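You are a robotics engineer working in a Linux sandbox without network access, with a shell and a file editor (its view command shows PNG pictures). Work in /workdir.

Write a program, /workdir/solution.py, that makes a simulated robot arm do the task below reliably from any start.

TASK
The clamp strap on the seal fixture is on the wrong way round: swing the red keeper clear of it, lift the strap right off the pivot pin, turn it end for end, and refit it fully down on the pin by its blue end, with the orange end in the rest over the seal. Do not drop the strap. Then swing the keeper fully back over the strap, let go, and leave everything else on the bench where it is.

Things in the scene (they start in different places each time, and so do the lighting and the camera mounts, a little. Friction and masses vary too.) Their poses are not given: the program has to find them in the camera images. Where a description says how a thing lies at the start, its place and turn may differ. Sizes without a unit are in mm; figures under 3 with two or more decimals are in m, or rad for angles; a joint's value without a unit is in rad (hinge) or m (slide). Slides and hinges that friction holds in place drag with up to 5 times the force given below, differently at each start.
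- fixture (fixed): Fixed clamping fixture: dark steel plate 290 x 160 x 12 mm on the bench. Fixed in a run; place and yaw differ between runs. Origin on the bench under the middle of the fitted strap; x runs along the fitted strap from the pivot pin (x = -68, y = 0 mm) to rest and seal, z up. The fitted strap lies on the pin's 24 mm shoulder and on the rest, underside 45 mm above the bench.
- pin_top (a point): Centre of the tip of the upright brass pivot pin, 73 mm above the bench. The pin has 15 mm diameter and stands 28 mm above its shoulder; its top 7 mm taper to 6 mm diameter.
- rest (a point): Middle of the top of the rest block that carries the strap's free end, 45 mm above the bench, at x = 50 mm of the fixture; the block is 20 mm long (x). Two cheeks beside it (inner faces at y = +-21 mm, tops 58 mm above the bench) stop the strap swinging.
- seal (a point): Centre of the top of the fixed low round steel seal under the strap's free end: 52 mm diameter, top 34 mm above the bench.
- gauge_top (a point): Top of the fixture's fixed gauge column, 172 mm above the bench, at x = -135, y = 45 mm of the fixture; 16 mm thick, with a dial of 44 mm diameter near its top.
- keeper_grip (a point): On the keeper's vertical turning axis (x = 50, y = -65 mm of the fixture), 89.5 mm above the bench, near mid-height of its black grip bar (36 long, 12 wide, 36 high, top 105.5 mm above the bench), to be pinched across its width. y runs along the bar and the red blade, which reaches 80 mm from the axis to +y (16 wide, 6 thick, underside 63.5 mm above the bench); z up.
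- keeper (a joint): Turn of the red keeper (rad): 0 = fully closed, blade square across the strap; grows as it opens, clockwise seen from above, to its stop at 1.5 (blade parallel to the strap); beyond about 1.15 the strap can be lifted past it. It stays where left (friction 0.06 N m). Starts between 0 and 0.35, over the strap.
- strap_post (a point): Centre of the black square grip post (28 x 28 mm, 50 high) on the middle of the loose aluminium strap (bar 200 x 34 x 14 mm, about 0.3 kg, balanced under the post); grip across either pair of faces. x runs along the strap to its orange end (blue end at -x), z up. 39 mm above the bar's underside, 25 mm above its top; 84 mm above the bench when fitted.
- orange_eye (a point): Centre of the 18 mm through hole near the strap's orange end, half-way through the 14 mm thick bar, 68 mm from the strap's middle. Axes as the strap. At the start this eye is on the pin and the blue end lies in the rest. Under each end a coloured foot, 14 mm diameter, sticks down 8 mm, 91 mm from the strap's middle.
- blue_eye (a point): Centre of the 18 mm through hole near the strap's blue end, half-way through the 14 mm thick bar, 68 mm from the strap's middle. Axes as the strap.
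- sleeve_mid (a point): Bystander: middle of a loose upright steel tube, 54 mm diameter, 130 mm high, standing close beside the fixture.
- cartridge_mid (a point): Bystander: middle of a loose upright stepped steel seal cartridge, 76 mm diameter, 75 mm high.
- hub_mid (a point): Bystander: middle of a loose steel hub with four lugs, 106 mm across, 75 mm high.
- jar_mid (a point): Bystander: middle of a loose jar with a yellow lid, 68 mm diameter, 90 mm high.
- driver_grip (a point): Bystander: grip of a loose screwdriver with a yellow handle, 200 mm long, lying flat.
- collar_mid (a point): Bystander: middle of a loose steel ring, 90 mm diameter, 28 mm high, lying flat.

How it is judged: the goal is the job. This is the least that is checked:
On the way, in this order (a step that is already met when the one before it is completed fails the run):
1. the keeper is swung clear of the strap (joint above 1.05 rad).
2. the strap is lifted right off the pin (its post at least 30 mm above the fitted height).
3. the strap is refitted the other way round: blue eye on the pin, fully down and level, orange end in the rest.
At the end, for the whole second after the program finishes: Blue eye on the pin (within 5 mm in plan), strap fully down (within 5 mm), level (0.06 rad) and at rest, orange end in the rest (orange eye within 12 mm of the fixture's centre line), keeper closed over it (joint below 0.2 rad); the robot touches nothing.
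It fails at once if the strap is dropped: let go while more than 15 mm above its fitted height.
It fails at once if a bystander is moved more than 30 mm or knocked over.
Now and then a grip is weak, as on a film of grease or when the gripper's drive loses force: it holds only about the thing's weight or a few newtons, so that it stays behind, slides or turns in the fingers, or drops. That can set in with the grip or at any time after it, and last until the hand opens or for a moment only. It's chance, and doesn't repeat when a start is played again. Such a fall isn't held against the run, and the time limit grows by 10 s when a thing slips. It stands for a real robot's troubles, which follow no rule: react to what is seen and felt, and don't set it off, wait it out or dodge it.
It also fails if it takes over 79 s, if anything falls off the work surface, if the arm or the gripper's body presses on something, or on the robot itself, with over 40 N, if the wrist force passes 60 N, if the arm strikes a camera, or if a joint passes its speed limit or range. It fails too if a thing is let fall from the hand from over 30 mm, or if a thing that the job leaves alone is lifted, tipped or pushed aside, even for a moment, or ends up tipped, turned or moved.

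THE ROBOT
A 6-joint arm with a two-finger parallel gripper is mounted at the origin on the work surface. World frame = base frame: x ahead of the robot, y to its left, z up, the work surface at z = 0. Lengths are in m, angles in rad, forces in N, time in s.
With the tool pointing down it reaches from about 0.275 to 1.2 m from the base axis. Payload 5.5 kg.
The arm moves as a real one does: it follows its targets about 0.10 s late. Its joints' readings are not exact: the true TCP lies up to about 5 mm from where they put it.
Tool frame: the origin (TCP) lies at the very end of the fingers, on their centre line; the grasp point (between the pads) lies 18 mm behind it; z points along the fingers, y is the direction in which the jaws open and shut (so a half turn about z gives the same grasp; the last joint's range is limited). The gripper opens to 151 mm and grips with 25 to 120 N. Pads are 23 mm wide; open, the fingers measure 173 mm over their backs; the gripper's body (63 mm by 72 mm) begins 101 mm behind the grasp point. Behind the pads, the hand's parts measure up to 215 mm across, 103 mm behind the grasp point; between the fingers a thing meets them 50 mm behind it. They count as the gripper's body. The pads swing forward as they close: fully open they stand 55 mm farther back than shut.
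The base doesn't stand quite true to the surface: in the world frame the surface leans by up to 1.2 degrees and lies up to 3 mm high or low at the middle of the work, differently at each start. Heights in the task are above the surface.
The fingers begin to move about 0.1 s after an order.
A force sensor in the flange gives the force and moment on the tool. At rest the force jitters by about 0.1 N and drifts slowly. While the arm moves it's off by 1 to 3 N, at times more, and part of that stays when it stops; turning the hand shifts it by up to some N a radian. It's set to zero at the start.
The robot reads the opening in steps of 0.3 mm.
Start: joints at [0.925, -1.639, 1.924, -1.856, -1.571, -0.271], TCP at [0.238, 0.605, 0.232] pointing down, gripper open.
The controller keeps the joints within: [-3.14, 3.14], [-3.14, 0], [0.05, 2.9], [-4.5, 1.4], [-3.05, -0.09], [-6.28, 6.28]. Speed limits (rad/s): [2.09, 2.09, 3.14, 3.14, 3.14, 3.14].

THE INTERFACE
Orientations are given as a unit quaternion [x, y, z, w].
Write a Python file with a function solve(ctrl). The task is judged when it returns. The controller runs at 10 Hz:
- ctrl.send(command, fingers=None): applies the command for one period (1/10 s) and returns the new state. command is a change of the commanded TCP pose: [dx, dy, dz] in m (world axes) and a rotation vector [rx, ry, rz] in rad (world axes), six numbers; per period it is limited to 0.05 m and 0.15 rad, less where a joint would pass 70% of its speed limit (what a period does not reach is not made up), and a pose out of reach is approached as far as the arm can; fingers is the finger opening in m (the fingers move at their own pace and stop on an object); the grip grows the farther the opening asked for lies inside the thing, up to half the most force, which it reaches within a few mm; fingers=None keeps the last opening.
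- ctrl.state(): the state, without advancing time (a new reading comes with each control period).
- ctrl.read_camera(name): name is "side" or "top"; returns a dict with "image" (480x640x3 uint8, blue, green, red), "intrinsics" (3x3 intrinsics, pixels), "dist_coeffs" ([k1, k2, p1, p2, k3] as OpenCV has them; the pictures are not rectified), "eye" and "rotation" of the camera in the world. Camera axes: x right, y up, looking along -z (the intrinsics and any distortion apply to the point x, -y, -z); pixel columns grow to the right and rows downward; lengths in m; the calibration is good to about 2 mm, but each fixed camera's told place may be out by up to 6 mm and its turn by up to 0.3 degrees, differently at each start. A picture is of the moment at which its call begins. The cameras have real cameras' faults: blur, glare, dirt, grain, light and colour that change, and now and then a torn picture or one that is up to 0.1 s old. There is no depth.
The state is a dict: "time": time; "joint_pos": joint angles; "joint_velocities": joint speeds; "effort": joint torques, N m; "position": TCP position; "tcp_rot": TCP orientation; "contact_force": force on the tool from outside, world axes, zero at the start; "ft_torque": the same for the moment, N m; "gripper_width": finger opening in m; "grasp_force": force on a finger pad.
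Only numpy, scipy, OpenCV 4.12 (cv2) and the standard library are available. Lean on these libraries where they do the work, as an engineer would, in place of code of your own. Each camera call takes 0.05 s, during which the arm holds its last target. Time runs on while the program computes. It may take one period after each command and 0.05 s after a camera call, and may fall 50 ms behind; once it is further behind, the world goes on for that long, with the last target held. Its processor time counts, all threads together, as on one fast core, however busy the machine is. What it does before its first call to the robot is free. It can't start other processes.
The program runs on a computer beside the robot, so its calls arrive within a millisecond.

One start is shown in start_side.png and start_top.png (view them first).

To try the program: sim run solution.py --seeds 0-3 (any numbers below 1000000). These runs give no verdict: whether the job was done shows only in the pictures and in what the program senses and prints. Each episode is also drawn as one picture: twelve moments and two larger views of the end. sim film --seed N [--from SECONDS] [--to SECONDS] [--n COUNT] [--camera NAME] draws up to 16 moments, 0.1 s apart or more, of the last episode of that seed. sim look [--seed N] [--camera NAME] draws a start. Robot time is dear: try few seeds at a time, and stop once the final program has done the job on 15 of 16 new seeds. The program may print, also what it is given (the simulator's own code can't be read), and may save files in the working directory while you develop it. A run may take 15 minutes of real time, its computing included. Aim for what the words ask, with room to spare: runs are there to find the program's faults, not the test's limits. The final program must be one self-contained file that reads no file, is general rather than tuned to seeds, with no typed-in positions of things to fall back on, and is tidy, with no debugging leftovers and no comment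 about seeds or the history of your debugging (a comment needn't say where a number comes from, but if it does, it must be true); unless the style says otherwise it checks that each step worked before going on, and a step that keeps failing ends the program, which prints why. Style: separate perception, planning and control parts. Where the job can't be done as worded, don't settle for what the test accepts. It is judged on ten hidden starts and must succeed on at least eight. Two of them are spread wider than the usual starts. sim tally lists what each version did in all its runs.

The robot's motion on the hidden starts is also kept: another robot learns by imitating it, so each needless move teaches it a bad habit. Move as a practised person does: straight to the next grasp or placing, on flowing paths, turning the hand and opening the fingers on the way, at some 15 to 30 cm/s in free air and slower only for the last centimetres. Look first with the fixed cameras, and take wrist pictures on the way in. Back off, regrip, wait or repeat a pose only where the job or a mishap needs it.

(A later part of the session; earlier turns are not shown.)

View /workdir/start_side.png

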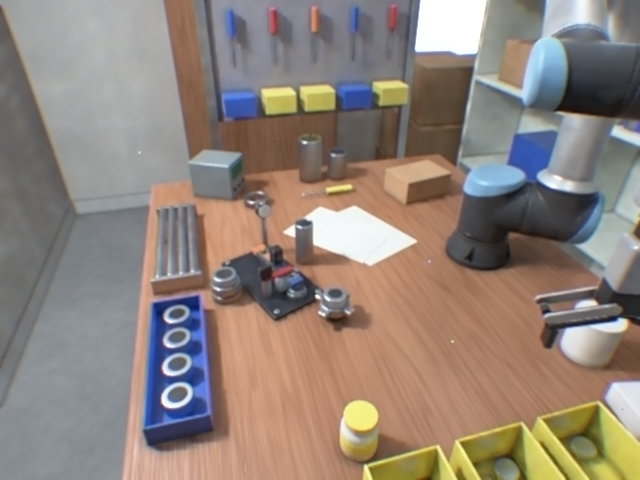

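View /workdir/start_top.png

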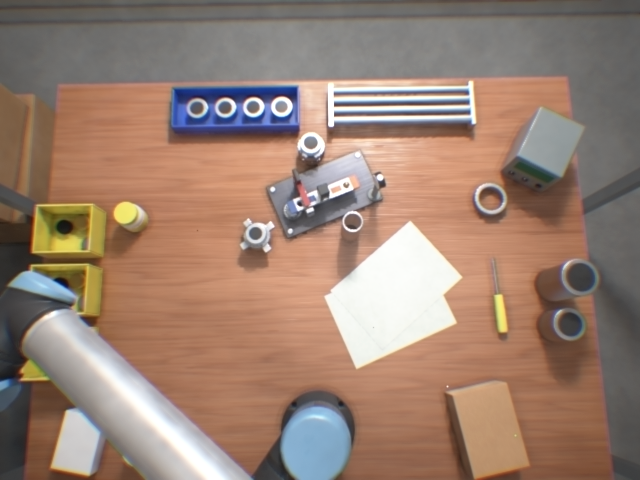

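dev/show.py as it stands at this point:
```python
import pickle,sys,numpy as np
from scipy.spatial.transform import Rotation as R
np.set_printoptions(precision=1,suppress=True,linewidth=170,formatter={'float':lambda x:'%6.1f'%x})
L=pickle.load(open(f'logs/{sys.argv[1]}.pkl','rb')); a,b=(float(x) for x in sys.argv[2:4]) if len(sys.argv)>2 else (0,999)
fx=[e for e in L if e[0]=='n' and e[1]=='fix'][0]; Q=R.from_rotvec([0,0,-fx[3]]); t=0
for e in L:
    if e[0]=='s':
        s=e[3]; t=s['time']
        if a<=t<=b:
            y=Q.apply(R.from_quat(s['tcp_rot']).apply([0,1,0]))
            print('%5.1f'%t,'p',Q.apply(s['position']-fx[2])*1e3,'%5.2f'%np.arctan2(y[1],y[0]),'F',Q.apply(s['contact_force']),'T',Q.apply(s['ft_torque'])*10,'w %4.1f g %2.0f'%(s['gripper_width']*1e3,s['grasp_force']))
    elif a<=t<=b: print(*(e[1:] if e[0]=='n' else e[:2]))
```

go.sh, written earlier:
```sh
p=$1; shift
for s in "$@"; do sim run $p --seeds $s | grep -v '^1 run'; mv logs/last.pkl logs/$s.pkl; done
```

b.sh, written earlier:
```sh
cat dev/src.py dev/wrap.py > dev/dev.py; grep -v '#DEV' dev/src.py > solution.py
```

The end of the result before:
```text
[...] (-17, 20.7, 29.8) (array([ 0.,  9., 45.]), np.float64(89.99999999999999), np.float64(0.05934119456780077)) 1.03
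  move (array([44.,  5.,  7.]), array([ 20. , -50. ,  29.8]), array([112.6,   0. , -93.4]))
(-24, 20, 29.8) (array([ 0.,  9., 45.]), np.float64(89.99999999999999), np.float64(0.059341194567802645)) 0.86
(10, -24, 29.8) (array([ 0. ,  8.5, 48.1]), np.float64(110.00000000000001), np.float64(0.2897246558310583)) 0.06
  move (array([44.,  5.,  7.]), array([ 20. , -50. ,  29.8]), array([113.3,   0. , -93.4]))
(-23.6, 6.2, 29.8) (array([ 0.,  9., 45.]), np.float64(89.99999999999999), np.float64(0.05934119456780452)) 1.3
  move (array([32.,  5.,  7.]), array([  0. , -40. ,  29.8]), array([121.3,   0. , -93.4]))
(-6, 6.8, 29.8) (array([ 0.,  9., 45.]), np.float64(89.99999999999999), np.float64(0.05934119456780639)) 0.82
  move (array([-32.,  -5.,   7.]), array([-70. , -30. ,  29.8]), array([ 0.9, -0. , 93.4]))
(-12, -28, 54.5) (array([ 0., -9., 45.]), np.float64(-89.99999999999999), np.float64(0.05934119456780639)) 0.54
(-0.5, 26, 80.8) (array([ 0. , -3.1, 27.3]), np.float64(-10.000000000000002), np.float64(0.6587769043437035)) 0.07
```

```bash
cd /workdir; bash dev/b.sh; bash dev/go.sh dev/dev.py 12;  python3 dev/show.py 12 0 99 | grep -B1 ease | grep -v '^--' | cut -c1-150
```

View /workdir/pics/dbg.png

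```text
seed 12: ran (65.57 s, 3.42 s of it while the program computed)
  peaks (forces smoothed over 0.04 s; joint_speed as a share of its limit): {'wrist_N': 22.84, 'joint_speed': 0.6}
  printed:
    0.0 fix [0.57  0.154 0.001] 1.023 0.322
    6.5 axis [-1.407 -2.647  0.   ] 1.418
    8.8 pinch strap [ 0.  0. 27.] 0.0
    the strap has slipped out of the fingers
    14.1 loose [-31.105  21.734  18.208] [  81.174   -0.777 -105.613] 2302.301 1992.665
    14.1 sides [1934.595 2568.69 ] [-49.356  25.687  29.8  ]
    14.1 keeper seen 1.4
    19.9 pinch strap [32.  5.  7.] 51.917
    20.7 place [  0.  -40.   29.8] [124.064  -0.    -93.4  ]
    24.9 put [ 0.465 -0.023  6.01 ]
    28.6 pinch strap [ 0.  9. 45.] 90.0
    31.9 swing up 3.634 [ 0. -1. 45.] 1.571 0.05
    36.5 new skew -0.0 [ 1. -0. 41.]
    38.7 rolled [-0.001 27.02   9.649] [0.639 0.    0.   ] 755.738 -18.963
    38.7 skew -36.618 [28.02  -0.001 31.351]
    41.2 swing up 3.822 [ 0.001  2.175 49.903] -0.639 0.052
    45.2 new skew 0.0 [-2.175 -0.001 45.903]
    47.1 rolled [  0.    -13.655   5.808] [-0.481 -0.    -0.   ] 493.593 140.96
    47.1 skew 27.585 [-15.83   -0.001  40.095]
    49.7 swing up 2.587 [ 0.001 -9.166 51.73 ] 0.481 0.031
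    52.2 new skew -0.0 [ 9.166 -0.001 47.73 ]
    54.1 rolled [0.    7.904 3.132] [ 0.13 -0.    0.  ] 876.581 154.828
    54.1 skew -7.441 [17.071 -0.001 44.598]
    56.0 slid [0. 0. 0.] 746.43 746.43 1.0
    58.8 down 1.0 -1.101
    63.4 axis [-0.02   0.116  0.   ] -0.013
    64.2 confirm 942.168 [514.241 133.166 -20.803 624.73  262.121] 60.569 1170.0
    done: the strap is on the pin by its blue end and the keeper is closed
    g 27 0 5 18 18 18 18 17 16 15 14 14 13 12 12 11 11 10 9 9 8 5 6 5 5 4 4 3 3 3 3 3 3 3 3 3 3 3 3 3 3 3 3 3 3 3 17 16 16 16 16 15 14 13 12 11 11 10 9 9 8 8 7 6 6 6 6 5 5 5 5 5 5 4 4 4 4 4 4 4 4 3 3 15 15 15 15 14 13 13 12 11 11 10 10 9 9 8 8 7 7 7 6 6 6 63 63 62
seed 12 drawn, picture: /workdir/pics/film_41_12.png
 32.5 p [  -3.1    0.0  214.7]  2.55 F [   2.5   -1.3   -2.2] T [  -0.8    1.3    0.6] w 27.2 g 18
ease 27.250755291342735 18.12596082687378 0.00033672253923771044 0.049647376466530904
 32.6 p [  -3.1    0.0  214.7]  2.55 F [   2.5   -1.2   -3.0] T [  -0.8    1.2    0.5] w 27.2 g 17
ease 27.301507981657984 17.128264009952545 0.0035850380498482835 0.049647376466530904
 32.7 p [  -3.1    0.0  214.7]  2.55 F [   2.3   -1.0   -2.5] T [  -0.8    1.3    0.5] w 27.5 g 16
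ease 27.349467120885848 16.15112453699112 0.0007254267330063539 0.049647376466530904
 32.8 p [  -3.1    0.0  214.7]  2.55 F [   2.2   -0.8   -2.4] T [  -0.7    1.3    0.6] w 27.5 g 15
ease 27.39469026958942 15.254276990890503 0.004523600323789035 0.049647376466530904
 32.9 p [  -3.1    0.0  214.7]  2.55 F [   2.2   -1.1   -2.8] T [  -0.9    1.4    0.5] w 27.5 g 14
ease 27.437402245163916 14.429561644792557 -0.003715488130526136 0.049647376466530904
 33.0 p [  -3.1    0.0  214.7]  2.55 F [   2.4   -1.1   -2.7] T [  -0.7    1.4    0.5] w 27.5 g 14
ease 27.477805017769334 13.66605207324028 5.629552654017782e-05 0.049647376466530904
 33.1 p [  -3.1    0.0  214.7]  2.55 F [   2.0   -1.1   -2.4] T [  -0.8    1.4    0.5] w 27.5 g 13
ease 27.51606996357441 12.958852797746658 -0.0005782321973988562 0.049647376466530904
 33.2 p [  -3.1    0.0  214.7]  2.55 F [   2.5   -1.2   -2.8] T [  -0.7    1.3    0.5] w 27.5 g 12
ease 27.5523547514081 12.302649021148682 0.003172162847120076 0.049647376466530904
 33.3 p [  -3.1    0.0  214.7]  2.55 F [   2.5   -0.9   -2.9] T [  -0.8    1.3    0.5] w 27.5 g 12
ease 27.586802168667315 11.691904217004776 0.0039284806143758235 0.049647376466530904
 33.4 p [  -3.1    0.0  214.7]  2.55 F [   2.5   -1.3   -2.7] T [  -0.7    1.4    0.5] w 27.5 g 11
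ease 27.619539500474932 11.12158477306366 0.004809539787799005 0.049647376466530904
 33.5 p [  -3.1    0.0  214.7]  2.55 F [   2.4   -1.3   -2.3] T [  -0.7    1.4    0.5] w 27.5 g 11
ease 27.65067993783951 10.588269531726837 0.004311691587182247 0.049647376466530904
 33.6 p [  -3.1    0.0  214.7]  2.55 F [   2.4   -0.9   -2.2] T [  -0.8    1.3    0.5] w 27.8 g 10
ease 27.680327092528344 10.086418837308884 0.0015319683192419249 0.049647376466530904
 33.7 p [  -3.1    0.0  214.7]  2.55 F [   2.3   -1.2   -2.7] T [  -0.7    1.3    0.5] w 27.8 g  9
ease 27.708569065272812 9.225478023290634 0.005650219239711898 0.049647376466530904
 33.8 p [  -3.1    0.0  214.7]  2.55 F [   2.3   -1.3   -2.4] T [  -0.8    1.4    0.4] w 27.8 g  9
ease 27.734400403738025 8.769969642162323 -0.0005089977525341858 0.049647376466530904
 33.9 p [  -3.1    0.0  214.7]  2.55 F [   2.2   -1.3   -2.5] T [  -0.7    1.3    0.5] w 27.8 g  8
ease 27.75895631873608 8.36500033736229 0.002781700695672273 0.049647376466530904
 34.0 p [  -3.1   -0.0  214.7]  2.55 F [   2.7   -1.4   -2.6] T [  -1.7   -0.7    0.4] w 27.8 g  5
ease 27.782378319680696 4.980427846312523 0.022023361671456368 0.049647376466530904
 34.1 p [  -3.1    0.0  214.7]  2.55 F [   0.8   -0.4   -2.4] T [   2.3    7.4    1.2] w 27.8 g  6
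ease 27.789350918665534 6.0423751920461655 -0.04483030695240044 0.049647376466530904
 34.2 p [  -3.1    0.0  214.7]  2.55 F [   1.5   -0.5   -2.5] T [   1.8    4.2    0.4] w 27.8 g  5
ease 27.806269569203263 5.075538977980614 0.013830702358383302 0.049647376466530904
 34.3 p [  -3.1    0.0  214.7]  2.55 F [   3.0   -1.6   -3.3] T [  -3.2   -1.2   -0.4] w 27.8 g  5
ease 27.813375323772433 4.798572510480881 -0.03065656834780419 0.049647376466530904
 34.4 p [  -3.1    0.0  214.7]  2.55 F [   2.4   -0.9   -2.8] T [  -0.5    1.2    0.9] w 27.8 g  4
ease 27.82681132680178 4.118705168366432 0.007377753087264904 0.049647376466530904
 34.5 p [  -3.1    0.0  214.7]  2.55 F [   2.3   -0.8   -2.3] T [  -0.2    1.3    0.3] w 27.8 g  4
ease 27.838343701273207 3.7768279016017914 0.03369012660786562 0.049647376466530904
 34.6 p [  -3.1    0.0  214.7]  2.55 F [   2.6   -0.9   -2.7] T [  -0.6    0.9    0.4] w 27.8 g  3
ease 27.843631260335453 3.4683769941329956 0.03745514261633155 0.049647376466530904
 34.7 p [  -3.1    0.0  214.7]  2.55 F [   2.1   -0.7   -2.7] T [  -0.6    1.4    0.6] w 27.8 g  3
ease 27.848486988127238 3.320949263870716 0.02171576273910298 0.049647376466530904
 34.8 p [  -3.1    0.0  214.7]  2.55 F [   2.1   -1.3   -2.8] T [  -0.1    0.9    0.5] w 27.8 g  3
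ease 27.85313631709666 3.2053734362125397 0.05483713486092416 0.049647376466530904
 41.9 p [  -3.0   -0.2  214.8]  0.35 F [  -0.1   -1.5   -2.9] T [ -22.7   -8.7    0.5] w 27.2 g 16
ease 27.246138214707376 16.477915048599243 -0.006790061836293137 0.05239858954445927
 42.0 p [  -3.0   -0.2  214.8]  0.35 F [   0.2   -1.3   -2.5] T [ -22.6   -8.7    0.5] w 27.2 g 16
ease 27.292276376843454 15.527713894844055 -0.00876873085438671 0.05239858954445927
 42.0 p [  -3.0   -0.2  214.8]  0.35 F [  -0.1   -1.4   -2.7] T [ -22.6   -8.7    0.4] w 27.2 g 15
ease 27.335753975749018 14.575785845518112 -0.008554242698467732 0.05239858954445927
 42.1 p [  -3.0   -0.2  214.8]  0.35 F [  -0.2   -1.1   -3.1] T [ -22.6   -8.6    0.4] w 27.5 g 14
ease 27.376566176116466 13.678126484155655 -0.005914658855547211 0.05239858954445927
 42.2 p [  -3.0   -0.2  214.8]  0.35 F [  -0.4   -1.1   -2.8] T [ -22.7   -8.6    0.5] w 27.5 g 13
ease 27.414864930272103 12.834425121545792 -0.007901371502496882 0.05239858954445927
 42.4 p [  -3.0   -0.2  214.8]  0.35 F [  -0.5   -0.7   -2.8] T [ -22.6   -8.6    0.5] w 27.5 g 12
ease 27.45080132061243 12.040696442127228 -0.004136543892130256 0.05239858954445927
 42.5 p [  -3.0   -0.2  214.8]  0.35 F [  -0.2   -1.1   -2.8] T [ -22.8   -8.7    0.4] w 27.5 g 11
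ease 27.484515270650387 11.294935494661331 -0.016984900114017477 0.05239858954445927
 42.5 p [  -3.0   -0.2  214.8]  0.35 F [  -0.1   -1.1   -2.7] T [ -22.7   -8.7    0.4] w 27.5 g 11
ease 27.516141090035443 10.594247281551361 -0.017013664211322263 0.05239858954445927
 42.6 p [  -3.0   -0.2  214.8]  0.35 F [  -0.3   -1.3   -2.8] T [ -22.7   -8.6    0.5] w 27.5 g 10
ease 27.545804982423785 9.937567412853241 -0.016190177108110475 0.05239858954445927
 42.8 p [  -3.0   -0.2  214.8]  0.35 F [  -0.3   -1.2   -2.8] T [ -22.7   -8.6    0.4] w 27.5 g  9
ease 27.573630171179772 9.318370521068573 -0.014360199006956058 0.05239858954445927
 42.9 p [  -3.0   -0.2  214.8]  0.35 F [  -0.2   -0.9   -2.9] T [ -22.7   -8.6    0.5] w 27.5 g  9
ease 27.599721608638767 8.737888187170029 -0.013904619486656198 0.05239858954445927
 43.0 p [  -3.0   -0.2  214.8]  0.35 F [  -0.1   -1.1   -2.5] T [ -22.6   -8.6    0.3] w 27.5 g  8
ease 27.624187695562842 8.192932605743408 -0.00922280387584923 0.05239858954445927
 43.0 p [  -3.0   -0.2  214.8]  0.35 F [  -0.1   -1.4   -2.8] T [ -22.7   -8.8    0.4] w 27.5 g  8
ease 27.647127906858923 7.681766599416733 -0.012204056069117076 0.05239858954445927
 43.1 p [  -3.0   -0.1  214.8]  0.35 F [  -0.1   -1.2   -2.9] T [ -21.7   -8.3    0.6] w 27.8 g  7
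ease 27.66863685333729 7.133767828345299 0.05231577783751838 0.05239858954445927
 43.2 p [  -3.0   -0.1  214.8]  0.35 F [  -0.4   -1.1   -2.9] T [ -22.7   -8.6    0.5] w 27.8 g  6
ease 27.678624128296974 6.4601245522499084 0.013705244071679383 0.05239858954445927
 43.4 p [  -3.0   -0.2  214.8]  0.35 F [  -0.3   -1.6   -3.3] T [ -24.0   -9.3    0.4] w 27.8 g  6
ease 27.687668302670122 6.130020841956139 -0.09265000681520971 0.05239858954445927
 43.5 p [  -3.0   -0.2  214.8]  0.35 F [  -0.3   -0.9   -2.8] T [ -21.9   -8.4    0.5] w 27.8 g  6
ease 27.704832361027602 5.937571674585342 0.004538590368176679 0.05239858954445927
 43.5 p [  -3.0   -0.1  214.8]  0.35 F [  -0.5   -1.1   -3.2] T [ -22.1   -8.6    0.4] w 27.8 g  6
ease 27.72145756171644 5.59800423681736 0.027025462565089493 0.05239858954445927
 43.6 p [  -3.0   -0.1  214.8]  0.35 F [   0.2   -1.2   -2.9] T [ -22.2   -8.6    0.4] w 27.8 g  5
ease 27.729294767647986 5.271471664309502 0.030255485605939852 0.05239858954445927
 43.8 p [  -3.0   -0.1  214.8]  0.35 F [  -0.1   -1.1   -2.8] T [ -22.1   -8.4    0.4] w 27.8 g  5
ease 27.736674827978018 5.118905156850815 0.04338264244112874 0.05239858954445927
 43.9 p [  -3.0   -0.1  214.8]  0.35 F [  -0.3   -1.2   -2.9] T [ -22.1   -8.4    0.5] w 27.8 g  5
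ease 27.743841295197612 4.972272366285324 0.04863064035554839 0.05239858954445927
 44.0 p [  -3.0   -0.1  214.8]  0.35 F [  -0.3   -1.3   -3.1] T [ -22.1   -8.6    0.5] w 27.8 g  5
ease 27.750802476510408 4.83099102973938 0.04787631304912064 0.05239858954445927
 44.0 p [  -3.0   -0.1  214.8]  0.35 F [  -0.3   -1.5   -2.7] T [ -22.2   -8.5    0.4] w 27.8 g  5
ease 27.757565863952042 4.69422921538353 0.044509042771280066 0.05239858954445927
 44.1 p [  -3.0   -0.1  214.8]  0.35 F [  -0.2   -1.5   -2.9] T [ -22.1   -8.5    0.4] w 27.8 g  5
ease 27.764137784853578 4.561372250318527 0.04428356014832348 0.05239858954445927
 44.2 p [  -3.0   -0.1  214.8]  0.35 F [  -0.3   -1.3   -2.9] T [ -22.1   -8.6    0.4] w 27.8 g  4
ease 27.770523706004024 4.43183921277523 0.04511525059384601 0.05239858954445927
 44.4 p [  -3.0   -0.1  214.8]  0.35 F [  -0.7   -1.3   -2.8] T [ -22.0   -8.6    0.5] w 27.8 g  4
ease 27.77672828090191 4.306489527225494 0.050154915014707986 0.05239858954445927
 44.5 p [  -3.0   -0.1  214.8]  0.35 F [  -0.0   -1.5   -2.5] T [ -22.2   -8.6    0.5] w 27.8 g  4
ease 27.782757366240027 4.18423019349575 0.043050873973054564 0.05239858954445927
 44.5 p [  -3.0   -0.1  214.8]  0.35 F [  -0.0   -1.4   -2.7] T [ -22.2   -8.6    0.4] w 27.8 g  4
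ease 27.78861528851092 4.065174758434296 0.037569120349890524 0.05239858954445927
 44.6 p [  -3.0   -0.1  214.8]  0.35 F [  -0.2   -0.9   -2.9] T [ -22.1   -8.5    0.4] w 27.8 g  4
ease 27.794306533172726 3.949989750981331 0.0434652294113999 0.05239858954445927
 44.8 p [  -3.0   -0.1  214.8]  0.35 F [  -0.4   -1.1   -3.1] T [ -22.1   -8.6    0.5] w 27.8 g  4
ease 27.7998365188241 3.837631121277809 0.04436593832645969 0.05239858954445927
 44.9 p [  -3.0   -0.1  214.8]  0.35 F [  -0.4   -1.1   -3.0] T [ -22.1   -8.5    0.4] w 27.8 g  4
ease 27.805209202393886 3.7285166233778 0.045273255036744 0.05239858954445927
 45.0 p [  -3.0   -0.1  214.8]  0.35 F [  -0.3   -1.0   -3.0] T [ -21.8   -8.4    0.3] w 27.8 g  4
ease 27.810429125666616 3.5995808243751526 0.06480227965629701 0.05239858954445927
 50.3 p [  -3.1    0.0  214.7] -0.93 F [  -0.6   -0.2   -2.2] T [  14.7  -19.7    0.8] w 27.2 g 15
ease 27.24210632169247 15.039315819740295 0.002429757650488007 0.03102311528926068
 50.4 p [  -3.1    0.0  214.7] -0.93 F [  -0.9   -0.2   -2.2] T [  14.7  -19.7    0.7] w 27.2 g 14
ease 27.284216405987742 14.243768602609634 0.0036214328932011063 0.03102311528926068
 50.5 p [  -3.1    0.0  214.7] -0.93 F [  -0.6    0.1   -1.7] T [  14.6  -19.7    0.6] w 27.2 g 13
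ease 27.32409895807505 13.45256119966507 0.004112497460109377 0.03102311528926068
 50.6 p [  -3.1    0.0  214.7] -0.93 F [  -0.7   -0.0   -2.0] T [  14.8  -19.7    0.6] w 27.5 g 13
ease 27.361766129434113 12.700549811124802 -0.0023062509016184493 0.03102311528926068
 50.7 p [  -3.1    0.0  214.7] -0.93 F [  -0.9   -0.0   -2.0] T [  14.7  -19.7    0.7] w 27.5 g 12
ease 27.39732766890526 11.990245431661606 0.00033429735417745115 0.03102311528926068
 50.8 p [  -3.1    0.0  214.7] -0.93 F [  -0.9    0.2   -1.8] T [  14.7  -19.7    0.7] w 27.5 g 11
ease 27.430900356113913 11.316115111112595 0.0010331702692968135 0.03102311528926068
 50.9 p [  -3.1    0.0  214.7] -0.93 F [  -0.5   -0.2   -1.9] T [  14.7  -19.7    0.7] w 27.5 g 11
ease 27.46258547842503 10.679233968257904 0.002117829352191727 0.03102311528926068
 51.0 p [  -3.1    0.0  214.7] -0.93 F [  -0.8   -0.2   -1.9] T [  14.7  -19.6    0.6] w 27.5 g 10
ease 27.492487333536154 10.079141110181808 0.006468025431750576 0.03102311528926068
 51.1 p [  -3.1    0.0  214.7] -0.93 F [  -0.8    0.2   -2.2] T [  14.7  -19.7    0.6] w 27.5 g 10
ease 27.506598131090406 9.510855227708817 0.0037970729302899274 0.03102311528926068
 51.2 p [  -3.1    0.0  214.7] -0.93 F [  -0.8    0.0   -1.8] T [  14.7  -19.7    0.6] w 27.5 g  9
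ease 27.533228525727992 9.24302190542221 0.0038120928375422304 0.03102311528926068
 51.3 p [  -3.1    0.0  214.7] -0.93 F [  -0.8   -0.3   -1.6] T [  14.8  -19.6    0.6] w 27.5 g  9
ease 27.559108987063173 8.736445605754852 0.0031712353264762893 0.03102311528926068
 51.4 p [  -3.1    0.0  214.7] -0.93 F [  -0.8    0.0   -2.0] T [  14.7  -19.7    0.7] w 27.5 g  8
ease 27.583571034759288 8.2419553399086 0.0016687416209171043 0.03102311528926068
 51.5 p [  -3.1    0.0  214.7] -0.93 F [  -0.8   -0.3   -1.9] T [  14.7  -19.7    0.6] w 27.5 g  8
ease 27.606648509711032 7.775936275720596 0.003347128593259888 0.03102311528926068
 51.6 p [  -3.1    0.0  214.7] -0.93 F [  -0.9    0.1   -2.0] T [  14.8  -19.6    0.7] w 27.5 g  7
ease 27.62842113128305 7.335497662425041 0.005291760091485497 0.03102311528926068
 51.7 p [  -3.1    0.0  214.7] -0.93 F [  -0.8   -0.1   -2.0] T [  14.7  -19.7    0.7] w 27.5 g  7
ease 27.64896052473784 6.919856518507004 0.0009375073459018017 0.03102311528926068
 51.8 p [  -3.1    0.0  214.7] -0.93 F [  -0.6   -0.2   -2.1] T [  14.7  -19.7    0.8] w 27.5 g  7
ease 27.668336122989658 6.525813862681389 0.0026212196951338434 0.03102311528926068
 51.9 p [  -3.1   -0.0  214.7] -0.93 F [  -0.9   -0.5   -1.5] T [  14.0  -18.8    0.8] w 27.8 g  6
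ease 27.686608401805167 6.150908321142197 0.07242007017651106 0.03102311528926068
```

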